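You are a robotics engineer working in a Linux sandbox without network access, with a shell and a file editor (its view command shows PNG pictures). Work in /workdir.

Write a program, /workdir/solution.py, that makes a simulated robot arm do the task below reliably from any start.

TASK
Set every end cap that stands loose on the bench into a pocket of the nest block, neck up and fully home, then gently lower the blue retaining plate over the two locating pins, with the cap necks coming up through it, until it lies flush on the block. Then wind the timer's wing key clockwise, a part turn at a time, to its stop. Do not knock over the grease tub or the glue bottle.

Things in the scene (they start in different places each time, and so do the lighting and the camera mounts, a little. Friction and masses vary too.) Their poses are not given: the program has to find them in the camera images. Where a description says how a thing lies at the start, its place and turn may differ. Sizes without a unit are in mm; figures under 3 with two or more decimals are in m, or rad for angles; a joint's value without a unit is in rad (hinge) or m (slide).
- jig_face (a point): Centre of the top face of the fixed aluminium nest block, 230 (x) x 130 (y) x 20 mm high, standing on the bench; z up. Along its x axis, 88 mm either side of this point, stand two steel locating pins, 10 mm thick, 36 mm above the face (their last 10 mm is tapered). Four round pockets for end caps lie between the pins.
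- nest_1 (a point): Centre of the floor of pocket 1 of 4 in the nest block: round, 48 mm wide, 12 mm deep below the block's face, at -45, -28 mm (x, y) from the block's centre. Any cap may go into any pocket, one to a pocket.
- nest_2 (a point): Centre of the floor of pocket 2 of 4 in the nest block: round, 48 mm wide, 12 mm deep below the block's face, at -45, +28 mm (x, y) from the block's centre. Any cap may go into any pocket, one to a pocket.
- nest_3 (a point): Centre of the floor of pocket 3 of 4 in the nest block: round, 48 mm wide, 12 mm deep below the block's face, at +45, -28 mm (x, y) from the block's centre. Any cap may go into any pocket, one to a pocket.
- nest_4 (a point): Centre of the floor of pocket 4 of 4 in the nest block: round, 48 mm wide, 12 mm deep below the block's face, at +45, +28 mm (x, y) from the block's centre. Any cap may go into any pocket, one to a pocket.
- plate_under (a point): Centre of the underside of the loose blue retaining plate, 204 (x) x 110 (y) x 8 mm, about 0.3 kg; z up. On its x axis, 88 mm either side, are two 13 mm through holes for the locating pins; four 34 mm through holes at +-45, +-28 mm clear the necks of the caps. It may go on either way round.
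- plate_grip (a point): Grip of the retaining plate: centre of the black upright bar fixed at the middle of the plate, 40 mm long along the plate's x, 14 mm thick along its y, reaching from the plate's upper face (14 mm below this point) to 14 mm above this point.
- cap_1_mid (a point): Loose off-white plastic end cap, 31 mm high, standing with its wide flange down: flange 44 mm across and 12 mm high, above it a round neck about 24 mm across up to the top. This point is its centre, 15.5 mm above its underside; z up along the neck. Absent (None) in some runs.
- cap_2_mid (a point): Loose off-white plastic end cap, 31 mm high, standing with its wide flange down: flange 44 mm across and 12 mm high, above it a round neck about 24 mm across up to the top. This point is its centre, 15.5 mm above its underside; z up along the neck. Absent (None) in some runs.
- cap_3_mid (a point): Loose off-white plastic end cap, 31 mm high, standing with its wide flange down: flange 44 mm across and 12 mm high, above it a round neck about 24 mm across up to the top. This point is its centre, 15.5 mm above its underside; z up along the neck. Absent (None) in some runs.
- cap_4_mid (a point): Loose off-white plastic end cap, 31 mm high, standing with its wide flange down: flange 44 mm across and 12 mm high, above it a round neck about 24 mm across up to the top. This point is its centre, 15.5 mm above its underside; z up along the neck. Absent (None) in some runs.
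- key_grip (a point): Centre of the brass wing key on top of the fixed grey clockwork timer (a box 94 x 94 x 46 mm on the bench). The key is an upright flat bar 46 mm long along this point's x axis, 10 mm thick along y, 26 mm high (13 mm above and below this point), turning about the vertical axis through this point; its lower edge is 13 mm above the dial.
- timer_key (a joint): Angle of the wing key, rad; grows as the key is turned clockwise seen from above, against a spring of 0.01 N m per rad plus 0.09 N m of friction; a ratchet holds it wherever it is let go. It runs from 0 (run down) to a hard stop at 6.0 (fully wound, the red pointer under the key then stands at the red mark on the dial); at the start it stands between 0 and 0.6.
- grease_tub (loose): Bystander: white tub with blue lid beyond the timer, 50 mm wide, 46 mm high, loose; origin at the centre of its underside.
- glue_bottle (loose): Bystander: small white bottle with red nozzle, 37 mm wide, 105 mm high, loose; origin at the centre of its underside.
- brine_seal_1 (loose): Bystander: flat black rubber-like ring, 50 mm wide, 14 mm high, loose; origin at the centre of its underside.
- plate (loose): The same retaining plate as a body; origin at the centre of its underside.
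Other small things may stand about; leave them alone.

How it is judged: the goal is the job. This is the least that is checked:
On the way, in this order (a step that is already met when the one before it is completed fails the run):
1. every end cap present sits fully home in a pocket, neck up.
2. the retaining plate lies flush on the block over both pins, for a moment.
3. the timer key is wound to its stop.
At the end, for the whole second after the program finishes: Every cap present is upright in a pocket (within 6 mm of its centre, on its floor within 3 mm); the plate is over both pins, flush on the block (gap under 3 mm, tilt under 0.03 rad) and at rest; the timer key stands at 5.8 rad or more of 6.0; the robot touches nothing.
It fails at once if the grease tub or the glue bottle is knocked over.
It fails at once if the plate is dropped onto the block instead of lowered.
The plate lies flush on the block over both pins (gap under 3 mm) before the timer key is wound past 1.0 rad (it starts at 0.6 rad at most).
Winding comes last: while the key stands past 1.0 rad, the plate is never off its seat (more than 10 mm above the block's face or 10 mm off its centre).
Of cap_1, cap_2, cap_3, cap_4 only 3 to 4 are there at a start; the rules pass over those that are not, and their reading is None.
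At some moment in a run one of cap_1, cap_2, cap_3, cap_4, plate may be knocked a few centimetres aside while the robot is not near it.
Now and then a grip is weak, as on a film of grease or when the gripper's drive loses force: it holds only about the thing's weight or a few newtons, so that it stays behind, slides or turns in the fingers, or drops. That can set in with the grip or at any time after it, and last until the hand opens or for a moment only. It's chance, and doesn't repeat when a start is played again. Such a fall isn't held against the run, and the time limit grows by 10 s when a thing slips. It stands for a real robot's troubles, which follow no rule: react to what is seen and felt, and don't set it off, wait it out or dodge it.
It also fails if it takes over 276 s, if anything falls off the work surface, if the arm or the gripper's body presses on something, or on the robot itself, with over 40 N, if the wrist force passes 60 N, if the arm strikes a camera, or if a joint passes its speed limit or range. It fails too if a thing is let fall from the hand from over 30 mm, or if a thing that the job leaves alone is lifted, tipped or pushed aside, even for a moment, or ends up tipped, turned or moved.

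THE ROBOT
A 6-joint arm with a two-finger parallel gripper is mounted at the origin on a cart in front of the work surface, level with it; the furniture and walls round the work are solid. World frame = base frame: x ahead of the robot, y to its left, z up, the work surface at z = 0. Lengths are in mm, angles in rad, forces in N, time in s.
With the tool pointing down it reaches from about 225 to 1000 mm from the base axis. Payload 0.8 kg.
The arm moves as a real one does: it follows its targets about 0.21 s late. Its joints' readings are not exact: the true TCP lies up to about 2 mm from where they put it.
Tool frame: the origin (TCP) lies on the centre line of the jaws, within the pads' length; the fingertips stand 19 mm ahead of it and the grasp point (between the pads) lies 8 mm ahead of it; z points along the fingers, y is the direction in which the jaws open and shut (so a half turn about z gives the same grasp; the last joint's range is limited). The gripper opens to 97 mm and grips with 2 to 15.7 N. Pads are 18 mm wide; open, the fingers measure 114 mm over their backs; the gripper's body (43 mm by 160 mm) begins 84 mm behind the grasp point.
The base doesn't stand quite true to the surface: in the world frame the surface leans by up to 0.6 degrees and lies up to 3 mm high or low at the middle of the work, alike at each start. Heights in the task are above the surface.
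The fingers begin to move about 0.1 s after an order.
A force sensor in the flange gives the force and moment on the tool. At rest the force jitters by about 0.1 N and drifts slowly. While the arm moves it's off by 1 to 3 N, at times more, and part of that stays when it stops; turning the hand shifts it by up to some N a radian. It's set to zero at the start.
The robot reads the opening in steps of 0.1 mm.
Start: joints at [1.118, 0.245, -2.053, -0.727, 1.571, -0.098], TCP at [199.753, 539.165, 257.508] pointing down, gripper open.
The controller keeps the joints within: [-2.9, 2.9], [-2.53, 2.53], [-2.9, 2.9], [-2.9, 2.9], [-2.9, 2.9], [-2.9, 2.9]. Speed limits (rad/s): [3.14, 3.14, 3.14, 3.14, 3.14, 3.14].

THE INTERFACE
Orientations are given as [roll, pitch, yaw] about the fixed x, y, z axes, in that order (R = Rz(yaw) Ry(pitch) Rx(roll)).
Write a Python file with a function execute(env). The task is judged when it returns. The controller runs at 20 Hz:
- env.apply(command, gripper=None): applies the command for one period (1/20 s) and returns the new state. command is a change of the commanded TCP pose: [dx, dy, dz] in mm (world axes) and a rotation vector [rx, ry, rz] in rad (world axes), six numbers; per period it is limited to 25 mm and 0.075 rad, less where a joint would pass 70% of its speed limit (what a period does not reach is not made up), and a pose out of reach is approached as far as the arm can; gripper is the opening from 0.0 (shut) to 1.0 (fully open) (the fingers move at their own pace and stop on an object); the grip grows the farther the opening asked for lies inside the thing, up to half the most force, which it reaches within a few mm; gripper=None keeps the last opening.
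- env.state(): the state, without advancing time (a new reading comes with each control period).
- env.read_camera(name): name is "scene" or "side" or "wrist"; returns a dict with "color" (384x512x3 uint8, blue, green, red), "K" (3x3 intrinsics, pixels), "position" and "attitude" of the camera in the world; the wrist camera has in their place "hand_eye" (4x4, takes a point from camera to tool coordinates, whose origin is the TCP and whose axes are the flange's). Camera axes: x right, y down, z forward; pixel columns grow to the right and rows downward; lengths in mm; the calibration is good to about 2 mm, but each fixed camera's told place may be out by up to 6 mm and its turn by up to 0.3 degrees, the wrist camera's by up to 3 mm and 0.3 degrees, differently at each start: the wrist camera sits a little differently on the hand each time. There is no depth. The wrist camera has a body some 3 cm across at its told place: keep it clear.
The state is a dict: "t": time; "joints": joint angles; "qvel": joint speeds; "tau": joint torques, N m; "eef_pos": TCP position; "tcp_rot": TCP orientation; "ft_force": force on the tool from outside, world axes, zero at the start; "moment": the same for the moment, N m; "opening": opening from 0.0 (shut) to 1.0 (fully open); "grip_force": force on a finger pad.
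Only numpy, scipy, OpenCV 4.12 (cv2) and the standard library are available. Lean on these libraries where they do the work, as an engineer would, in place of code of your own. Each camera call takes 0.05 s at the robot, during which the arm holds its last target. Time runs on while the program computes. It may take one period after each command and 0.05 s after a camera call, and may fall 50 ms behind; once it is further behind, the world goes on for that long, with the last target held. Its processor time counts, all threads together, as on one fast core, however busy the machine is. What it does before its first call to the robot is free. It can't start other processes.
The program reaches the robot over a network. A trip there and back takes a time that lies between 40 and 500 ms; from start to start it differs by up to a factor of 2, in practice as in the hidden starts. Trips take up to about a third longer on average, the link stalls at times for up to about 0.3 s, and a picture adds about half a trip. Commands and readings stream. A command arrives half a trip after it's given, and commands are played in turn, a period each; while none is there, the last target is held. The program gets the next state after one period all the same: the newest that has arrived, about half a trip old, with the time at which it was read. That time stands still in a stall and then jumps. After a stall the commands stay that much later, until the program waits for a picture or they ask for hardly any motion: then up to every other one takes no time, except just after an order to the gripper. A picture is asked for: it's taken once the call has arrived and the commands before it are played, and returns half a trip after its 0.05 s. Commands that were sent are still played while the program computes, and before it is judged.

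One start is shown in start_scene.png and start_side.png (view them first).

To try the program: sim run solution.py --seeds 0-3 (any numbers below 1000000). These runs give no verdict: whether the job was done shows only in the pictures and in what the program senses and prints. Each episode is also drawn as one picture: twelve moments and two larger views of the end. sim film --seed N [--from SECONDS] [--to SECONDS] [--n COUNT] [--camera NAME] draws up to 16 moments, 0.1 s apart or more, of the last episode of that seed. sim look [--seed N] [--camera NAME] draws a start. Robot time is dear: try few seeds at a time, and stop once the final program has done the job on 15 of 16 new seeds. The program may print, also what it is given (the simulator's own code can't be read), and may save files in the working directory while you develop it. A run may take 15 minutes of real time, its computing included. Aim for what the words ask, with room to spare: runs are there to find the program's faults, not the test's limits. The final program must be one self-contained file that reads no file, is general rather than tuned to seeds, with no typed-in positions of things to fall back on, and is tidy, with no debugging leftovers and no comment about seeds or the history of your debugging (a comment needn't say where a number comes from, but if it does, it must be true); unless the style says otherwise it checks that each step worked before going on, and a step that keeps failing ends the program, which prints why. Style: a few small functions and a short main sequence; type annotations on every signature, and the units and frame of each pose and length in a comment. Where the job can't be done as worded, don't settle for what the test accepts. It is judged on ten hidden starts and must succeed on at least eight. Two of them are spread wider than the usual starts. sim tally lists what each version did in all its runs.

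View /workdir/start_scene.png

View /workdir/start_side.png

```bash
cd /workdir; ls -la; sim --help; sim run --help; sim film --help; sim look --help; nproc; python3 -V
```

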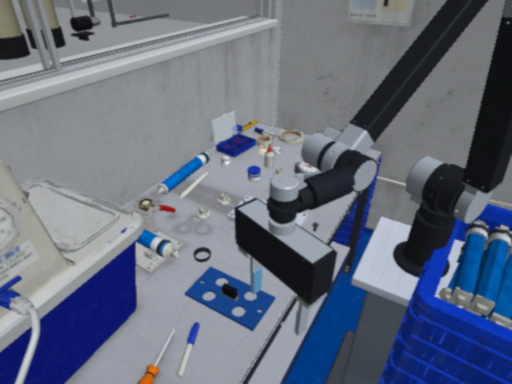

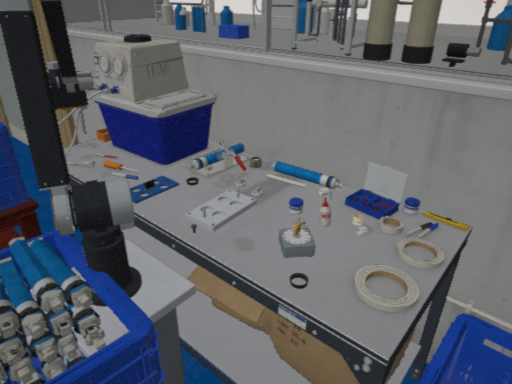

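```text
total 600
drwxr-xr-x  3 agent agent   4096 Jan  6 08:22 .
drwxr-xr-x 23 root  root    4096 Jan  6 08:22 ..
drwxr-xr-x  2 agent agent   4096 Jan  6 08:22 pics
-rw-r--r--  1 agent agent 302234 Jan  1  1970 start_scene.png
-rw-r--r--  1 agent agent 297746 Jan  1  1970 start_side.png
usage: sim [-h] {run,look,film,tally} ...

positional arguments:
  {run,look,film,tally}

options:
  -h, --help            show this help message and exit
usage: sim run [-h] [--seeds SEEDS] [--film] program

positional arguments:
  program

options:
  -h, --help     show this help message and exit
  --seeds SEEDS
  --film
usage: sim film [-h] [--seed SEED] [--from START] [--to STOP] [--n N]
                [--camera CAMERA]

options:
  -h, --help       show this help message and exit
  --seed SEED
  --from START
  --to STOP
  --n N
  --camera CAMERA
usage: sim look [-h] [--seed SEED] [--camera CAMERA]

options:
  -h, --help       show this help message and exit
  --seed SEED
  --camera CAMERA
4
Python 3.13.15
```

```bash
cd /workdir; for s in 0 1 2 3; do sim look --seed $s; done; sim look --seed 0 --camera wrist; ls pics; sim tally
```

```text
picture: /workdir/pics/look_1.png
picture: /workdir/pics/look_2.png
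picture: /workdir/pics/look_3.png
picture: /workdir/pics/look_4.png
picture: /workdir/pics/look_5.png
look_1.png
look_2.png
look_3.png
look_4.png
look_5.png
no runs yet
```

View /workdir/pics/look_1.png

View /workdir/pics/look_2.png

View /workdir/pics/look_5.png

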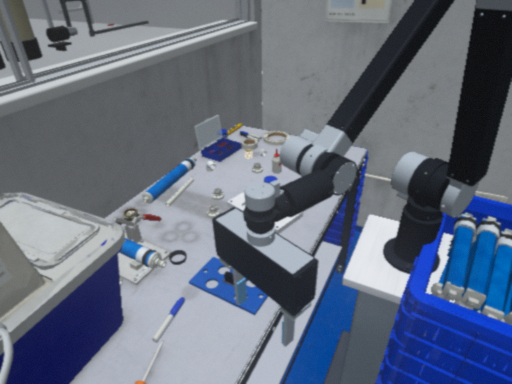

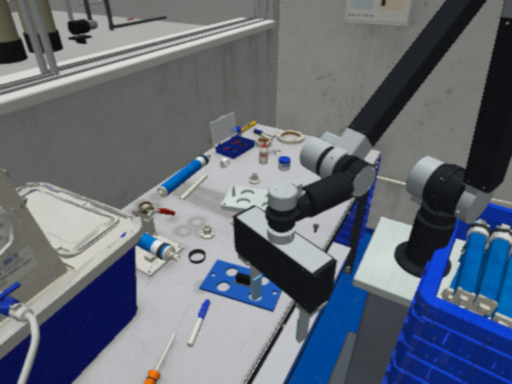

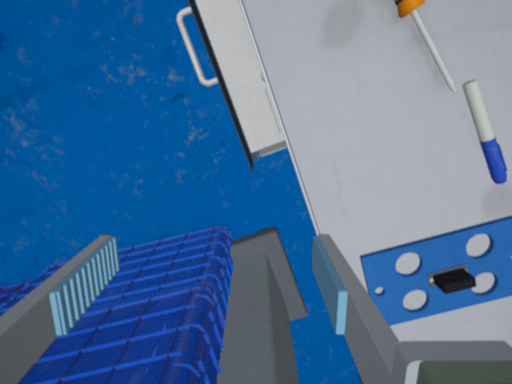

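```bash
cd /workdir; mkdir -p dev; cat > dev/p0.py <<'E'
import numpy as np, cv2
np.set_printoptions(precision=4,suppress=True)
def execute(env):
    print(env.state())
    for n in ["scene","side","wrist"]:
        c=env.read_camera(n)
        print(n,{k:v for k,v in c.items() if k!="color"}, env.state()['t'])
    for i in range(10):
        s=env.apply([0,0,5,0,0,0]); print(s['t'],s['eef_pos'])
    for i in range(20):
        s=env.apply([0,0,0,0,0,0]); print(s['t'],s['eef_pos'],s['ft_force'])
E
sim run dev/p0.py --seeds 0
```

```text
seed 0: ran (3.83 s)
  peaks (forces smoothed over 0.04 s; joint_speed as a share of its limit): {'wrist_N': 0.41, 'joint_speed': 0.08}
  printed:
    {'t': 0.0, 'joints': array([ 1.1176,  0.2458, -2.0532, -0.7262,  1.5708, -0.0984]), 'qvel': array([ 0.0004, -0.0004, -0.0012, -0.0007, -0.0011, -0.0003]), 'tau': array([  0.0808, -18.6171,   9.9857,  -1.4953,   0.0019,   0.003 ]), 'eef_pos': array([199.559 , 538.7533, 256.7448]), 'tcp_rot': array([-3.1414,  0.002 ,  1.216 ]), 'ft_force': array([0., 0., 0.]), 'moment': array([-0.0001, -0.0012,  0.0007]), 'grip_force': 0.0, 'opening': 0.9995443247721624}
    scene {'K': array([[358.033 ,   0.    , 252.2428],
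           [  0.    , 358.033 , 192.5068],
           [  0.    ,   0.    ,   1.    ]]), 'position': array([ 29.9828, 861.3574, 723.9397]), 'attitude': array([-2.1567,  0.0288, -2.6654])} 0.225
    side {'K': array([[380.5205,   0.    , 249.1758],
           [  0.    , 380.5205, 188.5205],
           [  0.    ,   0.    ,   1.    ]]), 'position': array([-360.4201, -789.8383,  661.5226]), 'attitude': array([-2.0363,  0.0201, -0.8535])} 0.5417
    wrist {'K': array([[328.0222,   0.    , 253.5987],
           [  0.    , 328.0222, 191.8452],
           [  0.    ,   0.    ,   1.    ]]), 'hand_eye': array([[  -0.0002,   -0.967 ,   -0.2548,   69.0903],
           [   1.    ,   -0.0003,    0.0005,   19.288 ],
           [  -0.0006,   -0.2548,    0.967 , -132.8958],
           [   0.    ,    0.    ,    0.    ,    1.    ]])} 0.8417
    0.8917 [199.5551 538.7506 256.7433]
    0.9417 [199.5528 538.7526 256.7416]
    1.0 [199.5498 538.7554 256.7381]
    1.05 [199.5584 538.752  256.7427]
    1.0917 [199.558  538.7514 256.742 ]
    1.15 [199.5023 538.6377 256.9792]
    1.2 [199.3968 538.4236 258.4734]
    1.25 [199.4558 538.5462 261.5845]
    1.3 [199.5907 538.8234 265.7055]
    1.3417 [199.6901 539.0214 269.5264]
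    1.4 [199.7808 539.2051 275.1629] [-0.0801  1.6557 -1.1951]
    1.45 [199.8201 539.2904 280.0905] [-0.1474 -0.6032 -0.476 ]
    1.5 [199.8355 539.3307 285.0468] [-0.0279  1.152  -0.5843]
    1.55 [199.8435 539.3392 289.9934] [-0.3732  0.5671 -0.4343]
    1.6 [199.8521 539.366  294.9201] [-0.0341  1.2641 -0.5256]
    1.6333 [199.9044 539.4725 298.047 ] [ 0.1566 -0.005   0.5687]
    1.7 [199.9886 539.6425 302.858 ] [-0.5371  0.0647 -0.1947]
    1.7417 [199.9711 539.6109 304.6689] [ 0.3436  0.4631 -0.193 ]
    1.7917 [199.9009 539.4645 305.8643] [-0.2144  0.6158 -0.7273]
    1.85 [199.8105 539.2708 306.4463] [ 0.3984  0.3854 -0.6957]
    1.9 [199.7537 539.1555 306.642 ] [ 0.3297  0.3948 -0.696 ]
    1.95 [199.7225 539.0949 306.7429] [ 0.5651  0.4662 -0.6914]
    2.0 [199.7108 539.0757 306.8455] [ 0.2821  0.2915 -0.6532]
    2.0417 [199.7128 539.0821 306.9261] [ 0.2522  0.4793 -0.9657]
    2.1 [199.7216 539.0967 307.0465] [ 0.1333  0.4252 -0.925 ]
    2.1417 [199.7244 539.1037 307.1218] [ 0.239   0.6927 -1.0082]
    2.1917 [199.7367 539.1163 307.2038] [-0.033   0.4791 -1.2571]
    2.25 [199.7418 539.1285 307.2924] [-0.1345  0.7319 -1.0955]
    2.3 [199.7435 539.1353 307.3395] [-0.2517  0.7904 -1.0174]
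    2.35 [199.747  539.1381 307.375 ] [-0.031   0.4437 -0.8871]
seed 0 drawn, picture: /workdir/pics/film_1_0.png
1 run
```

```bash
cd /workdir; cat > dev/p1.py <<'E'
import numpy as np, cv2, pickle, time, os
from scipy.spatial.transform import Rotation as Rot
np.set_printoptions(precision=3,suppress=True)
def execute(env):
    s=env.state()
    cur=np.array([*s['eef_pos'],s['tcp_rot'][2]])
    out=[]
    def move(p):
        nonlocal cur
        p=np.array(p,float); d=p-cur
        n=int(max(np.linalg.norm(d[:3])/14,abs(d[3])/0.045,4))+1
        u=np.linspace(0,1,n+1); u=u*u*(3-2*u)
        for k in np.diff(u): env.apply([*(d[:3]*k),0,0,d[3]*k])
        cur=p
        for i in range(16): env.apply([0]*6)
    def snap(n):
        c=env.read_camera(n); s=env.apply([0]*6); out.append((n,c,s)); print(n,s['t'],s['eef_pos'],s['tcp_rot'],s['joints'])
    snap('scene');snap('side')
    for p in [(380,300,320,0),(400,0,320,0),(380,-280,320,0)]:
        move(p); snap('wrist')
    snap('scene');snap('side')
    k=len([f for f in os.listdir('/workdir/dev') if f.startswith('sv')])
    pickle.dump(out,open(f'/workdir/dev/sv{k}_{int(out[0][1]["position"][0]*100)}.pkl','wb'))
E
sim run dev/p1.py --seeds 0-3; ls dev
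```

```text
seed 0: ran (9.81 s)
  peaks (forces smoothed over 0.04 s; joint_speed as a share of its limit): {'wrist_N': 0.77, 'joint_speed': 0.29}
  printed:
    scene 0.2667 [199.554 538.751 256.739] [-3.141  0.002  1.216] [ 1.118  0.246 -2.053 -0.726  1.571 -0.098]
    side 0.6583 [199.554 538.753 256.745] [-3.141  0.002  1.216] [ 1.118  0.246 -2.053 -0.726  1.571 -0.098]
    wrist 3.2083 [380.116 300.396 320.671] [3.142 0.    0.   ] [ 0.552 -0.018 -2.166 -0.577  1.571  0.552]
    wrist 5.475 [400.123   0.478 321.28 ] [ 3.141 -0.001  0.   ] [-0.14  -0.208 -2.324 -0.547  1.571 -0.141]
    wrist 7.675 [ 380.171 -279.489  320.714] [-3.141  0.     0.   ] [-0.754 -0.045 -2.192 -0.576  1.571 -0.754]
    scene 8.0 [ 380.183 -279.583  320.753] [-3.142  0.    -0.   ] [-0.754 -0.045 -2.192 -0.576  1.571 -0.754]
    side 8.35 [ 380.193 -279.591  320.761] [-3.142  0.     0.   ] [-0.754 -0.045 -2.191 -0.576  1.571 -0.754]
seed 1: ran (9.78 s)
  peaks (forces smoothed over 0.04 s; joint_speed as a share of its limit): {'wrist_N': 0.83, 'joint_speed': 0.29}
  printed:
    scene 0.25 [199.558 538.751 256.741] [-3.141  0.002  1.216] [ 1.118  0.246 -2.053 -0.726  1.571 -0.098]
    side 0.6 [199.556 538.75  256.74 ] [-3.141  0.002  1.216] [ 1.118  0.246 -2.053 -0.726  1.571 -0.098]
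    wrist 3.1583 [380.117 300.401 320.677] [3.142 0.    0.   ] [ 0.552 -0.018 -2.166 -0.577  1.571  0.552]
    wrist 5.4167 [400.133   0.486 321.274] [ 3.141 -0.001  0.   ] [-0.14  -0.208 -2.324 -0.547  1.571 -0.141]
    wrist 7.6333 [ 380.177 -279.496  320.731] [-3.141  0.     0.   ] [-0.754 -0.045 -2.192 -0.576  1.571 -0.754]
    scene 7.9833 [ 380.188 -279.579  320.757] [-3.142  0.     0.   ] [-0.754 -0.045 -2.192 -0.576  1.571 -0.754]
    side 8.3167 [ 380.197 -279.588  320.766] [-3.142  0.     0.   ] [-0.754 -0.045 -2.191 -0.576  1.571 -0.754]
seed 2: ran (9.55 s)
  peaks (forces smoothed over 0.04 s; joint_speed as a share of its limit): {'wrist_N': 0.8, 'joint_speed': 0.3}
  printed:
    scene 0.2417 [199.555 538.753 256.745] [-3.141  0.002  1.216] [ 1.118  0.246 -2.053 -0.726  1.571 -0.098]
    side 0.5583 [199.555 538.747 256.739] [-3.141  0.002  1.216] [ 1.118  0.246 -2.053 -0.726  1.571 -0.098]
    wrist 3.075 [380.115 300.401 320.668] [3.141 0.    0.   ] [ 0.552 -0.018 -2.166 -0.577  1.571  0.552]
    wrist 5.3083 [400.148   0.481 321.267] [ 3.141 -0.001  0.   ] [-0.14  -0.208 -2.324 -0.547  1.571 -0.141]
    wrist 7.475 [ 380.177 -279.479  320.724] [-3.141  0.     0.   ] [-0.754 -0.045 -2.192 -0.576  1.571 -0.754]
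    scene 7.7833 [ 380.19  -279.577  320.759] [-3.142  0.     0.   ] [-0.754 -0.045 -2.192 -0.576  1.571 -0.754]
    side 8.0917 [ 380.196 -279.592  320.767] [-3.142  0.     0.   ] [-0.754 -0.045 -2.191 -0.576  1.571 -0.754]
seed 3: ran (9.62 s)
  peaks (forces smoothed over 0.04 s; joint_speed as a share of its limit): {'wrist_N': 0.82, 'joint_speed': 0.3}
  printed:
    scene 0.2417 [199.552 538.755 256.743] [-3.141  0.002  1.216] [ 1.118  0.246 -2.053 -0.726  1.571 -0.098]
    side 0.5583 [199.559 538.752 256.739] [-3.141  0.002  1.216] [ 1.118  0.246 -2.053 -0.726  1.571 -0.098]
    wrist 3.075 [380.114 300.401 320.673] [3.141 0.    0.   ] [ 0.552 -0.018 -2.166 -0.577  1.571  0.552]
    wrist 5.3083 [400.146   0.485 321.271] [ 3.141 -0.001  0.   ] [-0.14  -0.208 -2.324 -0.547  1.571 -0.141]
    wrist 7.525 [ 380.181 -279.509  320.734] [-3.141  0.     0.   ] [-0.754 -0.045 -2.192 -0.576  1.571 -0.754]
    scene 7.85 [ 380.191 -279.581  320.763] [-3.142  0.     0.   ] [-0.754 -0.045 -2.191 -0.576  1.571 -0.754]
    side 8.175 [ 380.196 -279.588  320.766] [-3.142  0.    -0.   ] [-0.754 -0.045 -2.191 -0.576  1.571 -0.754]
seed 0 drawn, picture: /workdir/pics/film_5_0.png
seed 1 drawn, picture: /workdir/pics/film_5_1.png
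seed 2 drawn, picture: /workdir/pics/film_5_2.png
seed 3 drawn, picture: /workdir/pics/film_5_3.png
4 run
p0.py
p1.py
sv0_2998.pkl
sv1_4613.pkl
sv2_2526.pkl
sv3_3478.pkl
```

```bash
cd /workdir; cat > dev/v.py <<'E'
import pickle,glob,cv2,numpy as np
rows=[]
for f in sorted(glob.glob('dev/sv*.pkl')):
    o=pickle.load(open(f,'rb'))
    rows.append(np.hstack([c['color'] for n,c,s in o[2:5]]))
    print(o[2][1]['hand_eye'].round(3),o[2][1]['K'].round(1))
cv2.imwrite('pics/a.png',np.vstack(rows))
E
python3 dev/v.py
```

View /workdir/pics/a.png

```text
[[-0.00000e+00 -9.67000e-01 -2.55000e-01  6.90900e+01]
 [ 1.00000e+00 -0.00000e+00  0.00000e+00  1.92880e+01]
 [-1.00000e-03 -2.55000e-01  9.67000e-01 -1.32896e+02]
 [ 0.00000e+00  0.00000e+00  0.00000e+00  1.00000e+00]] [[328.    0.  253.6]
 [  0.  328.  191.8]
 [  0.    0.    1. ]]
[[-0.00000e+00 -9.67000e-01 -2.55000e-01  6.90910e+01]
 [ 1.00000e+00 -0.00000e+00  0.00000e+00  1.92860e+01]
 [-1.00000e-03 -2.55000e-01  9.67000e-01 -1.32899e+02]
 [ 0.00000e+00  0.00000e+00  0.00000e+00  1.00000e+00]] [[328.    0.  253.6]
 [  0.  328.  191.8]
 [  0.    0.    1. ]]
[[-0.00000e+00 -9.67000e-01 -2.55000e-01  6.90860e+01]
 [ 1.00000e+00 -0.00000e+00  0.00000e+00  1.92820e+01]
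 [-1.00000e-03 -2.55000e-01  9.67000e-01 -1.32901e+02]
 [ 0.00000e+00  0.00000e+00  0.00000e+00  1.00000e+00]] [[328.    0.  253.6]
 [  0.  328.  191.8]
 [  0.    0.    1. ]]
[[-0.00000e+00 -9.67000e-01 -2.55000e-01  6.90900e+01]
 [ 1.00000e+00 -0.00000e+00  0.00000e+00  1.92860e+01]
 [-1.00000e-03 -2.55000e-01  9.67000e-01 -1.32898e+02]
 [ 0.00000e+00  0.00000e+00  0.00000e+00  1.00000e+00]] [[328.    0.  253.6]
 [  0.  328.  191.8]
 [  0.    0.    1. ]]
```

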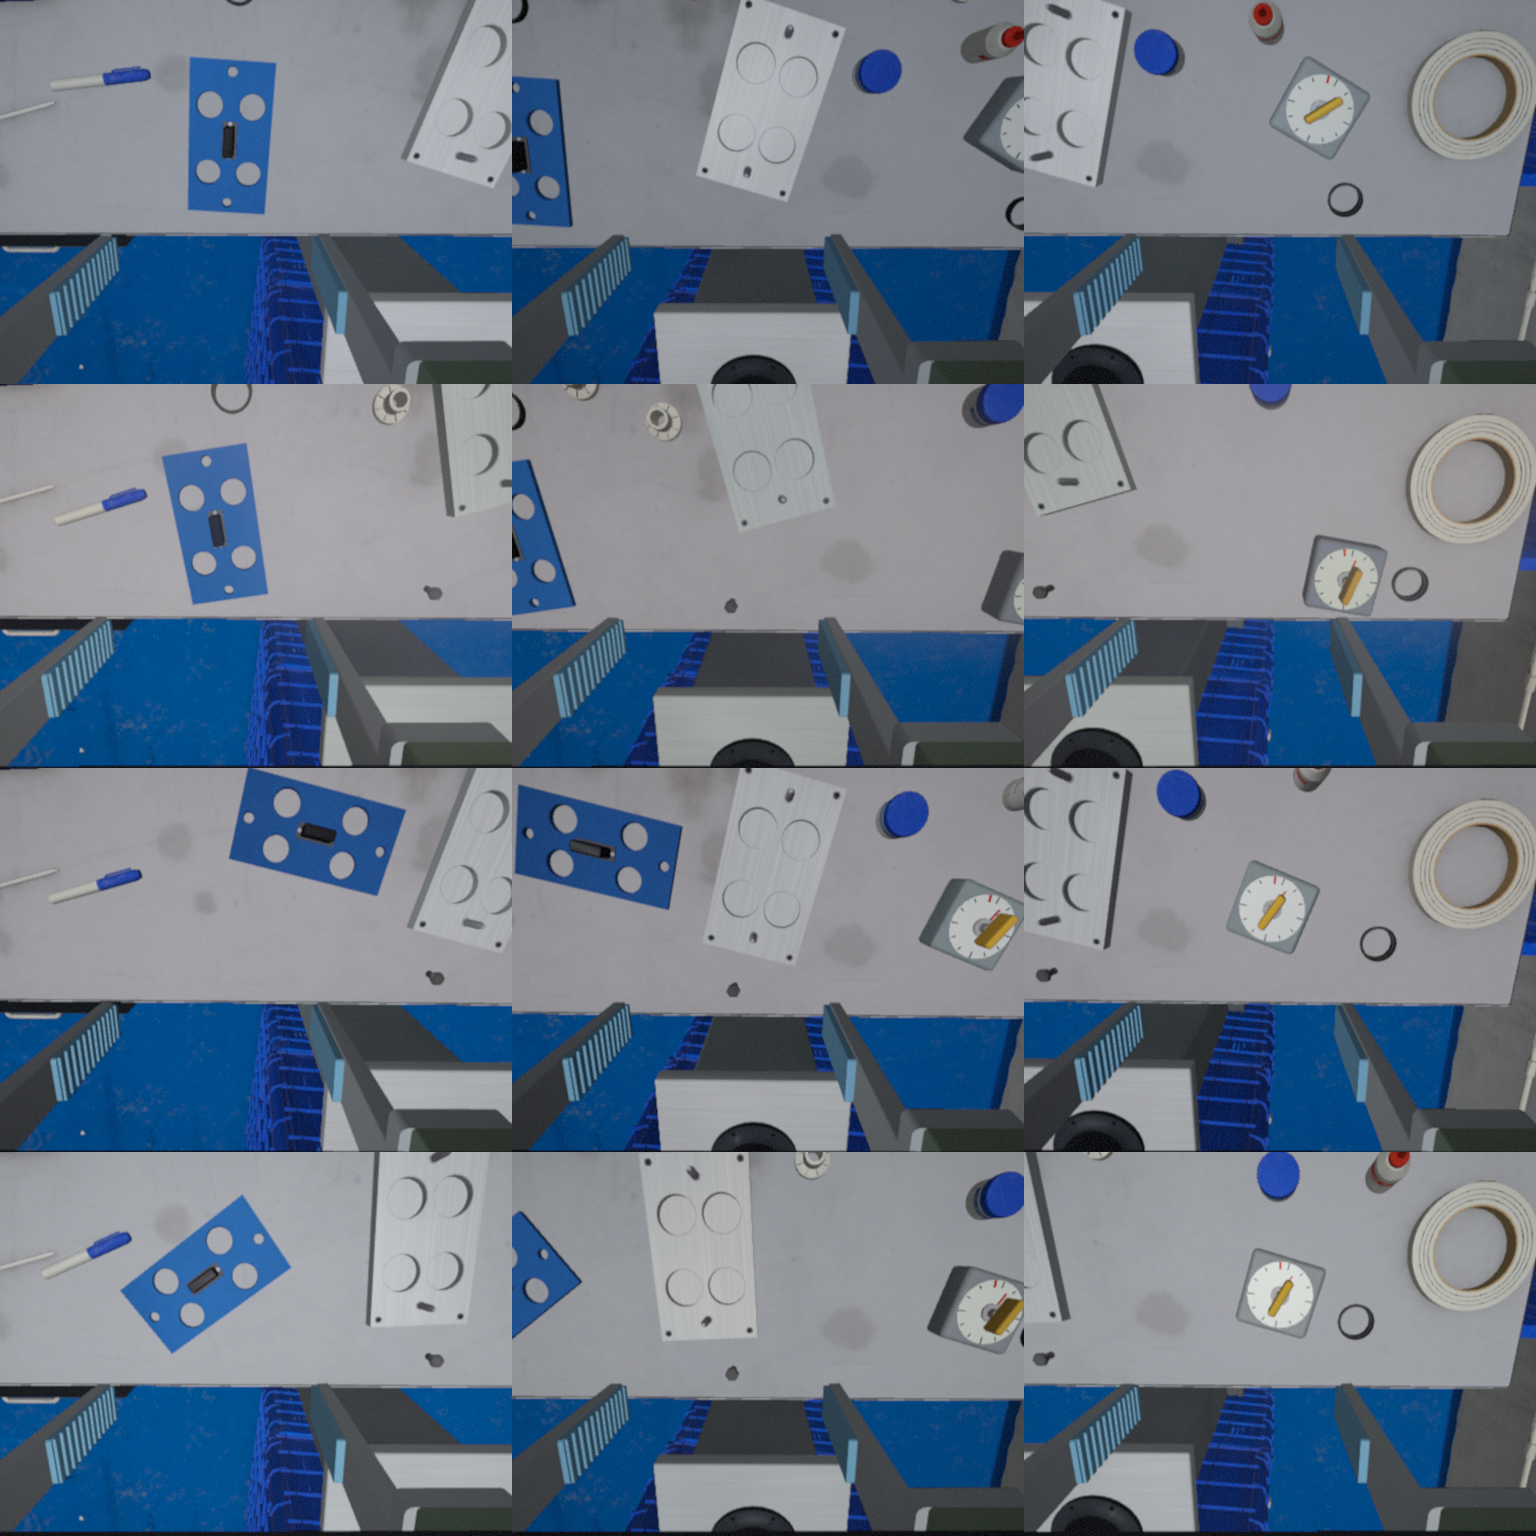

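```bash
cd /workdir; sed -i 's/for p in \[(380,300.*/for p in [(500,260,340,0),(540,0,340,0),(500,-260,340,0),(560,60,160,0),(460,0,160,0),(460,0,160,1.57),(400,-300,160,0)]:/; s/sv/sw/g' dev/p1.py; sed -i "s/^    snap('scene');snap('side')$//" dev/p1.py; sed -i 's/_{int(out\[0\]\[1\]\["position"\]\[0\]\*100)}//' dev/p1.py; sim run dev/p1.py --seeds 4-7 | grep -v wrist; cat > dev/v.py <<'E'
import pickle,glob,cv2,numpy as np
rows=[];r2=[]
for f in sorted(glob.glob('dev/sw*.pkl')):
    o=pickle.load(open(f,'rb'))
    rows.append(np.hstack([c['color'] for n,c,s in o[0:3]]))
    r2.append(np.hstack([c['color'] for n,c,s in o[3:7]]))
cv2.imwrite('pics/a.png',np.vstack(rows))
cv2.imwrite('pics/b.png',np.vstack(r2))
E
python3 dev/v.py
```

View /workdir/pics/a.png

View /workdir/pics/b.png

```text
seed 4: ran (17.95 s)
  printed:
seed 5: ran (18.02 s)
  printed:
seed 6: ran (17.4 s)
  printed:
seed 7: ran (18.09 s)
  printed:
seed 4 drawn, picture: /workdir/pics/film_9_4.png
seed 5 drawn, picture: /workdir/pics/film_9_5.png
seed 6 drawn, picture: /workdir/pics/film_9_6.png
seed 7 drawn, picture: /workdir/pics/film_9_7.png
4 run
```

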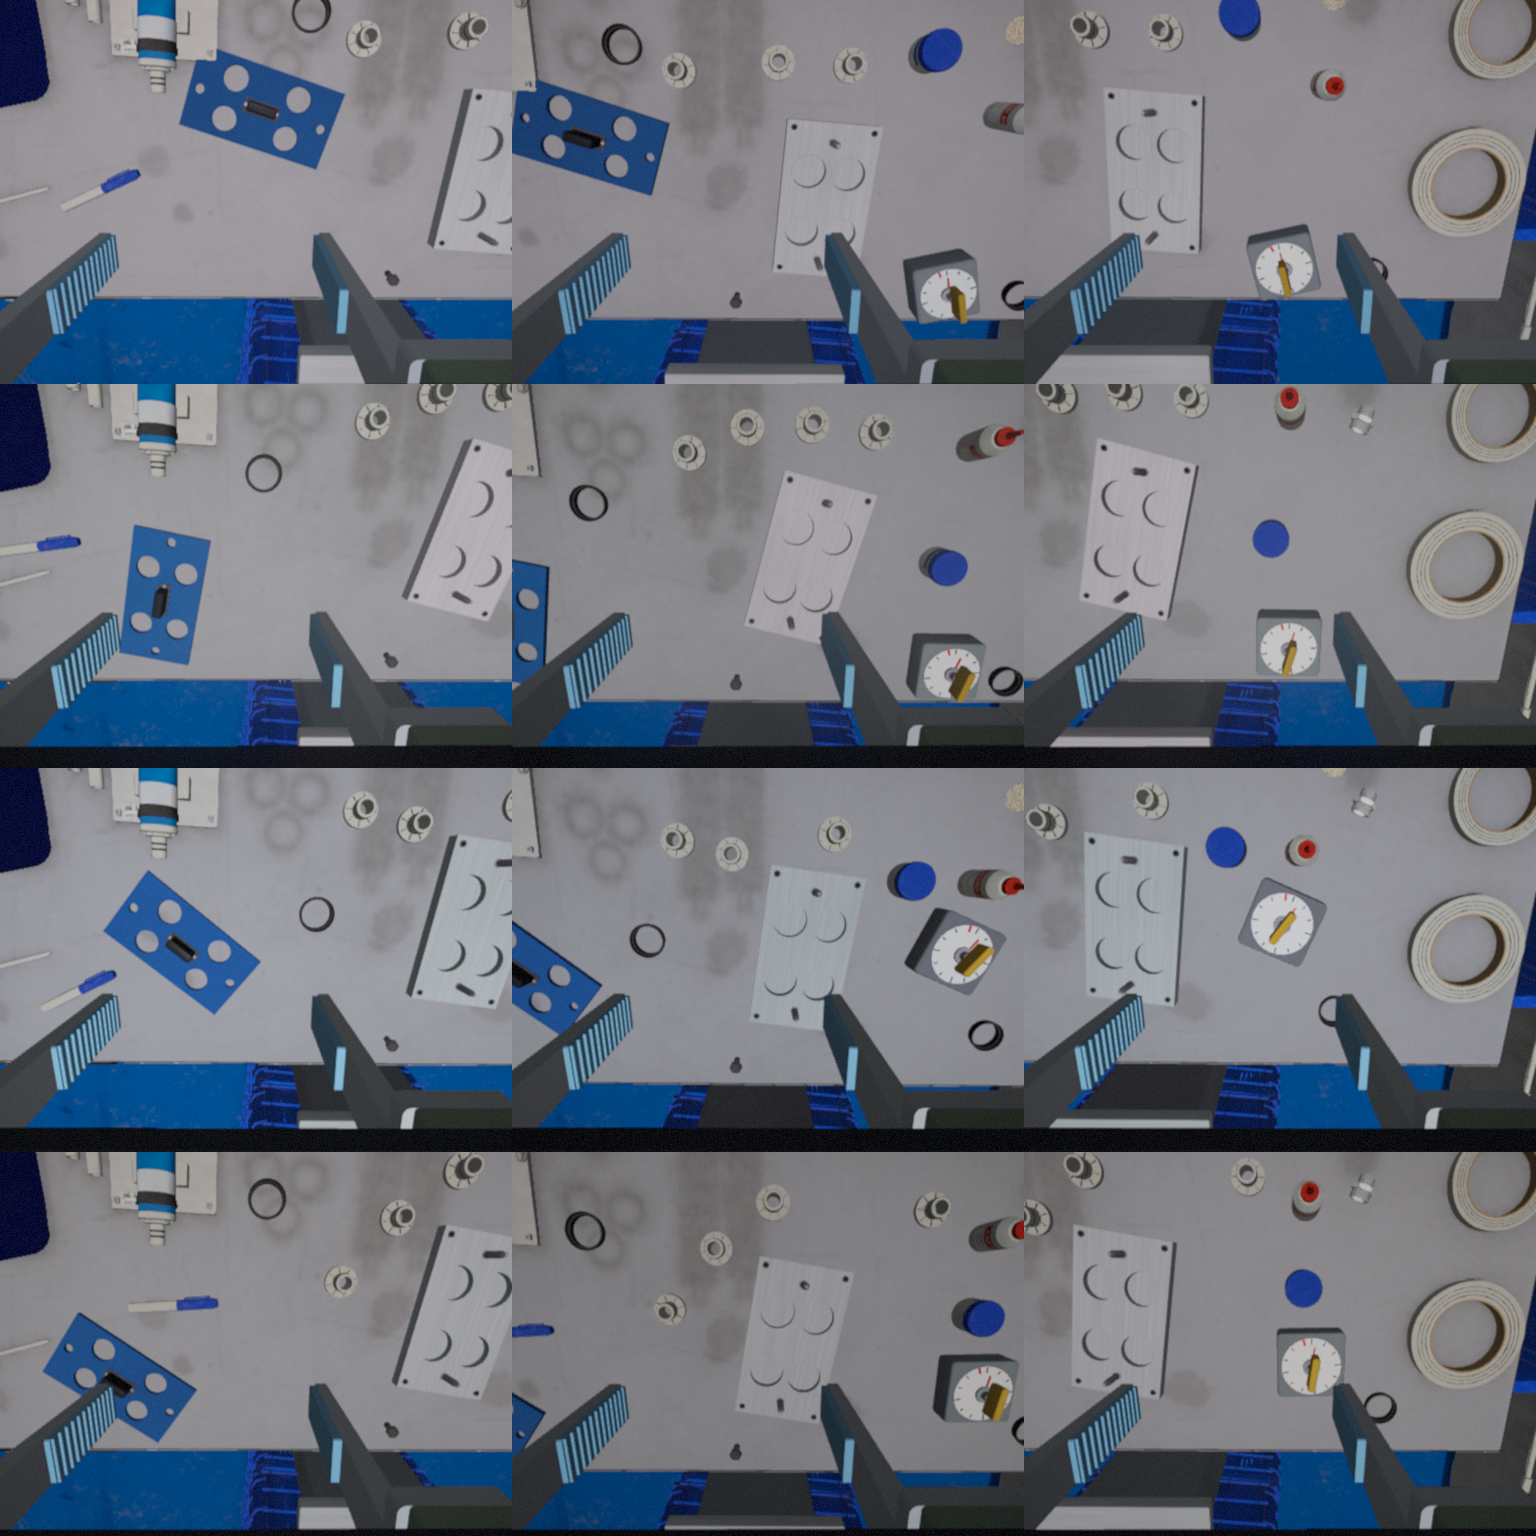

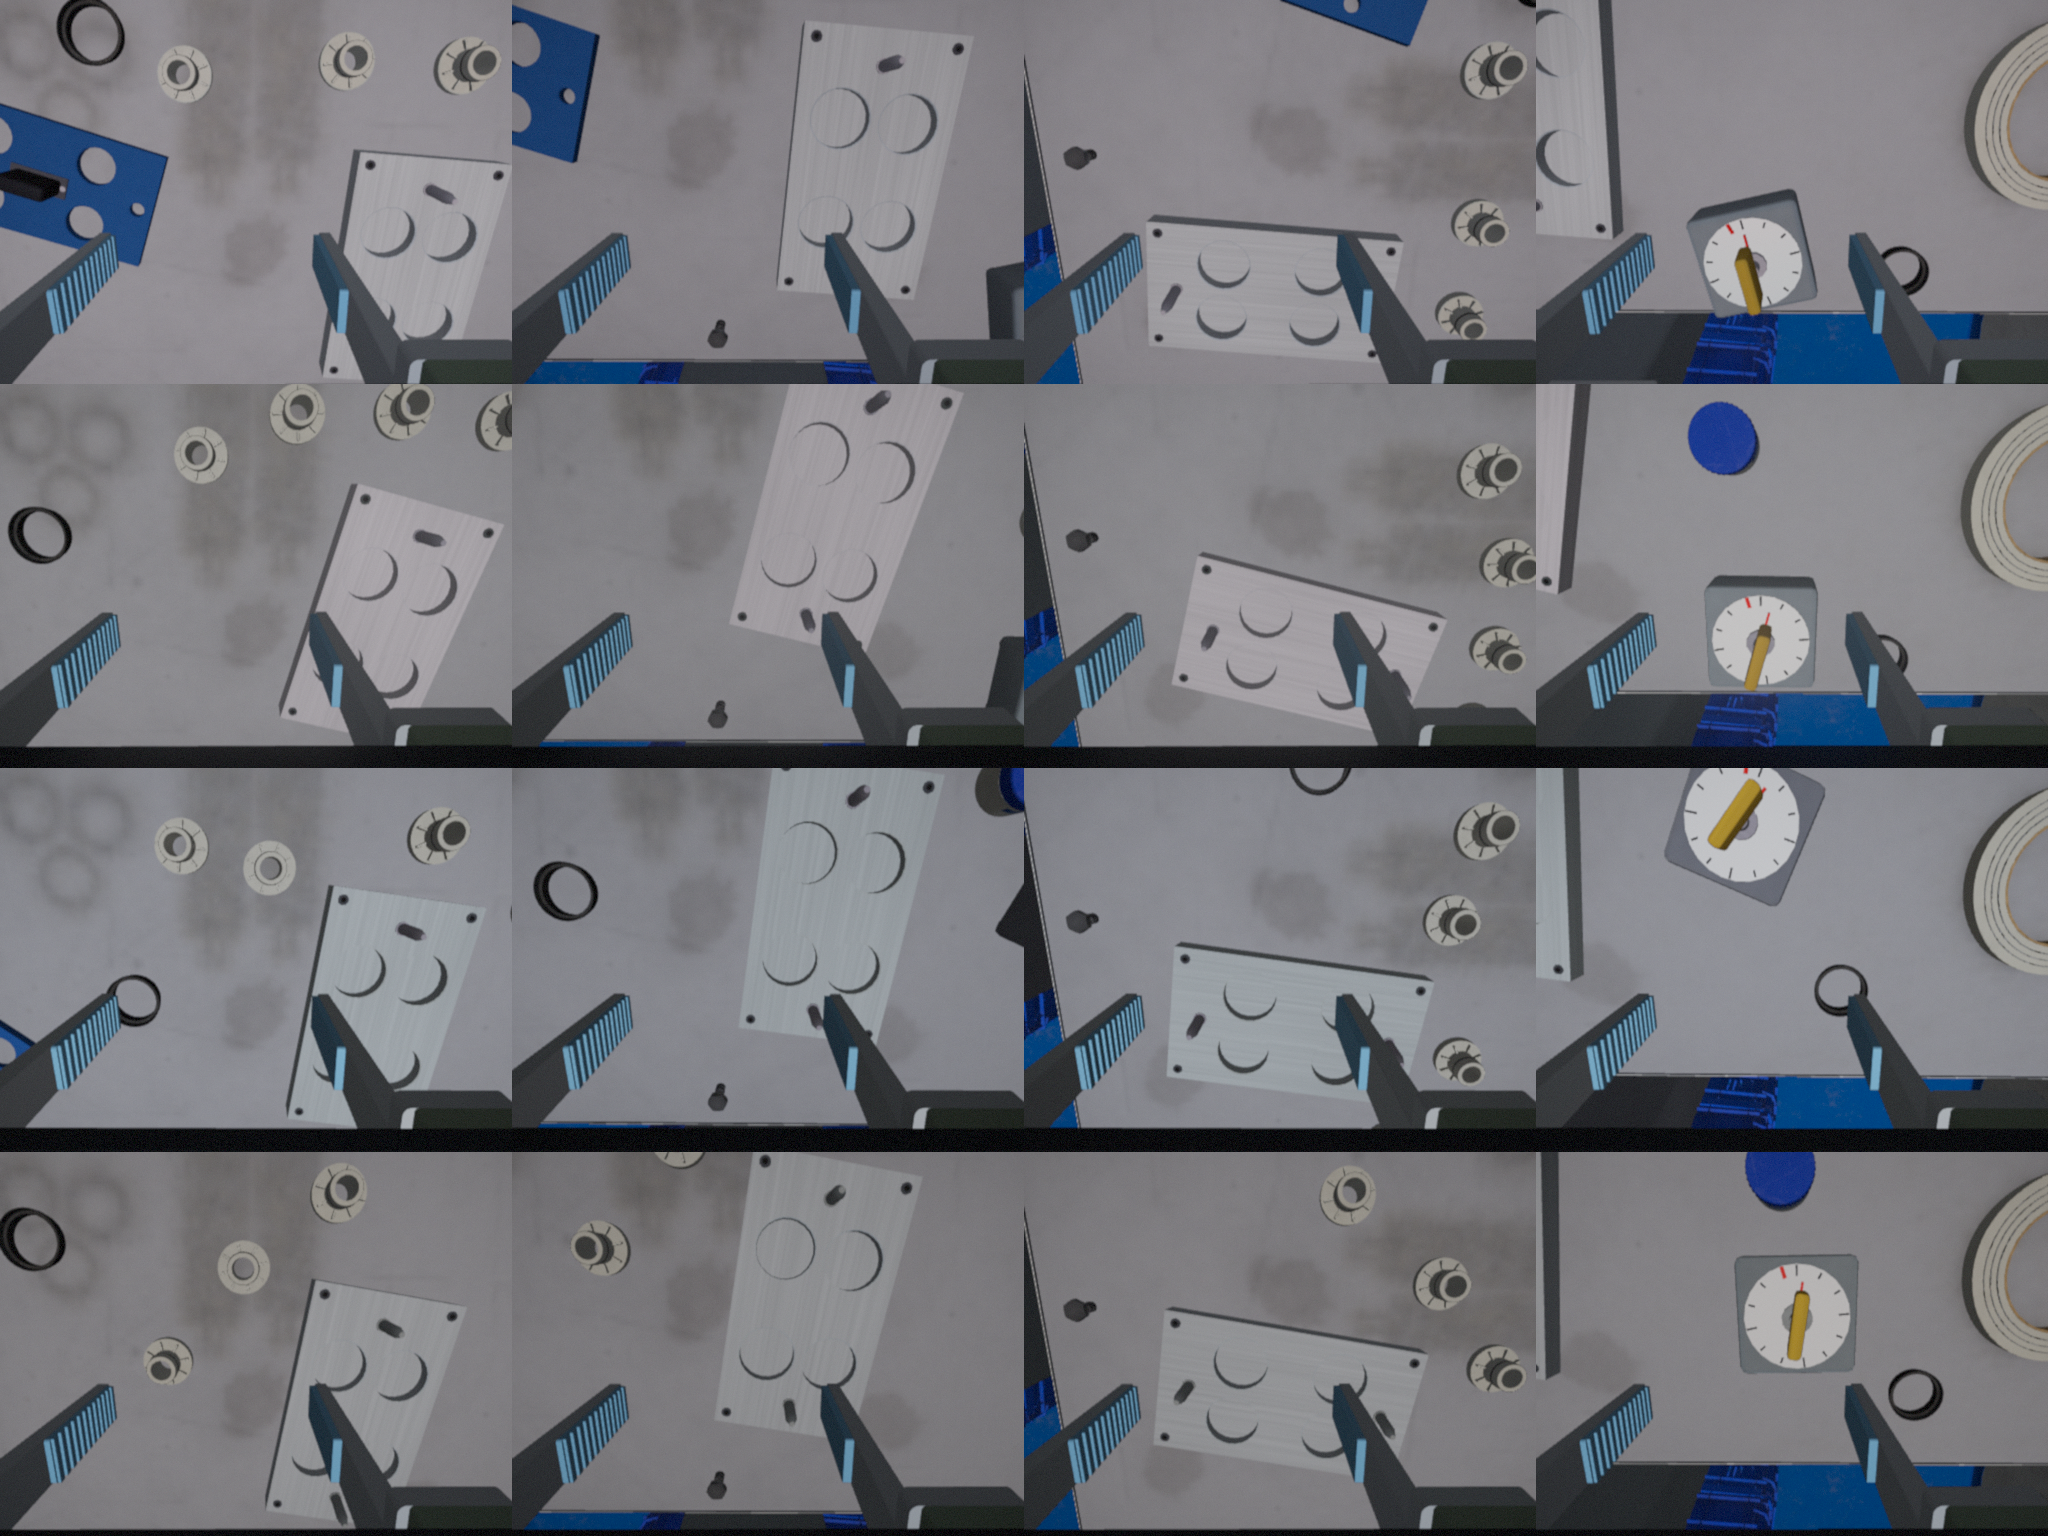

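```bash
cd /workdir; cat > dev/lib.py <<'E'
import pickle,glob,cv2,numpy as np
from scipy.spatial.transform import Rotation as Rot
def tool(s):
    T=np.eye(4);T[:3,:3]=Rot.from_euler('xyz',s['tcp_rot']).as_matrix();T[:3,3]=s['eef_pos'];return T
def camT(c,s):
    if 'hand_eye' in c: return tool(s)@c['hand_eye']
    T=np.eye(4);T[:3,:3]=Rot.from_euler('xyz',c['attitude']).as_matrix();T[:3,3]=c['position'];return T
def ortho(c,s,z,x1=850,y1=600,h=650,w=1200,res=1):
    P=c['K']@np.linalg.inv(camT(c,s))[:3]
    A=np.array([[0,-res,x1],[-res,0,y1],[0,0,z],[0,0,1.]])
    return cv2.warpPerspective(c['color'],P@A,(w,h),flags=cv2.WARP_INVERSE_MAP|cv2.INTER_LINEAR)
E
cat > dev/v.py <<'E'
import sys; sys.path.insert(0,'dev')
from lib import *
o=pickle.load(open('dev/sv0_2998.pkl','rb'))
a=ortho(o[6][1],o[6][2],0,x1=950,h=750); b=ortho(o[1][1],o[1][2],0,x1=950,h=750)
o5=ortho(o[5][1],o[5][2],0,x1=950,h=750)
cv2.imwrite('pics/a.png',np.vstack([b,o5]))
ims=[]
for f in sorted(glob.glob('dev/sw*.pkl')):
    o=pickle.load(open(f,'rb'))
    ims.append(cv2.resize(o[3][1]['color'][:180,120:],None,fx=2.5,fy=2.5,interpolation=cv2.INTER_CUBIC))
o=pickle.load(open('dev/sw0.pkl','rb'))
ims.append(cv2.resize(o[0][1]['color'][:180,:392],None,fx=2.5,fy=2.5,interpolation=cv2.INTER_CUBIC))
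o=pickle.load(open('dev/sw3.pkl','rb'))
ims.append(cv2.resize(o[6][1]['color'][80:260,60:452],None,fx=2.5,fy=2.5,interpolation=cv2.INTER_CUBIC))
cv2.imwrite('pics/b.png',np.hstack([np.vstack(ims[:3]),np.vstack(ims[3:])]))
E
python3 dev/v.py
```

View /workdir/pics/a.png

View /workdir/pics/b.png

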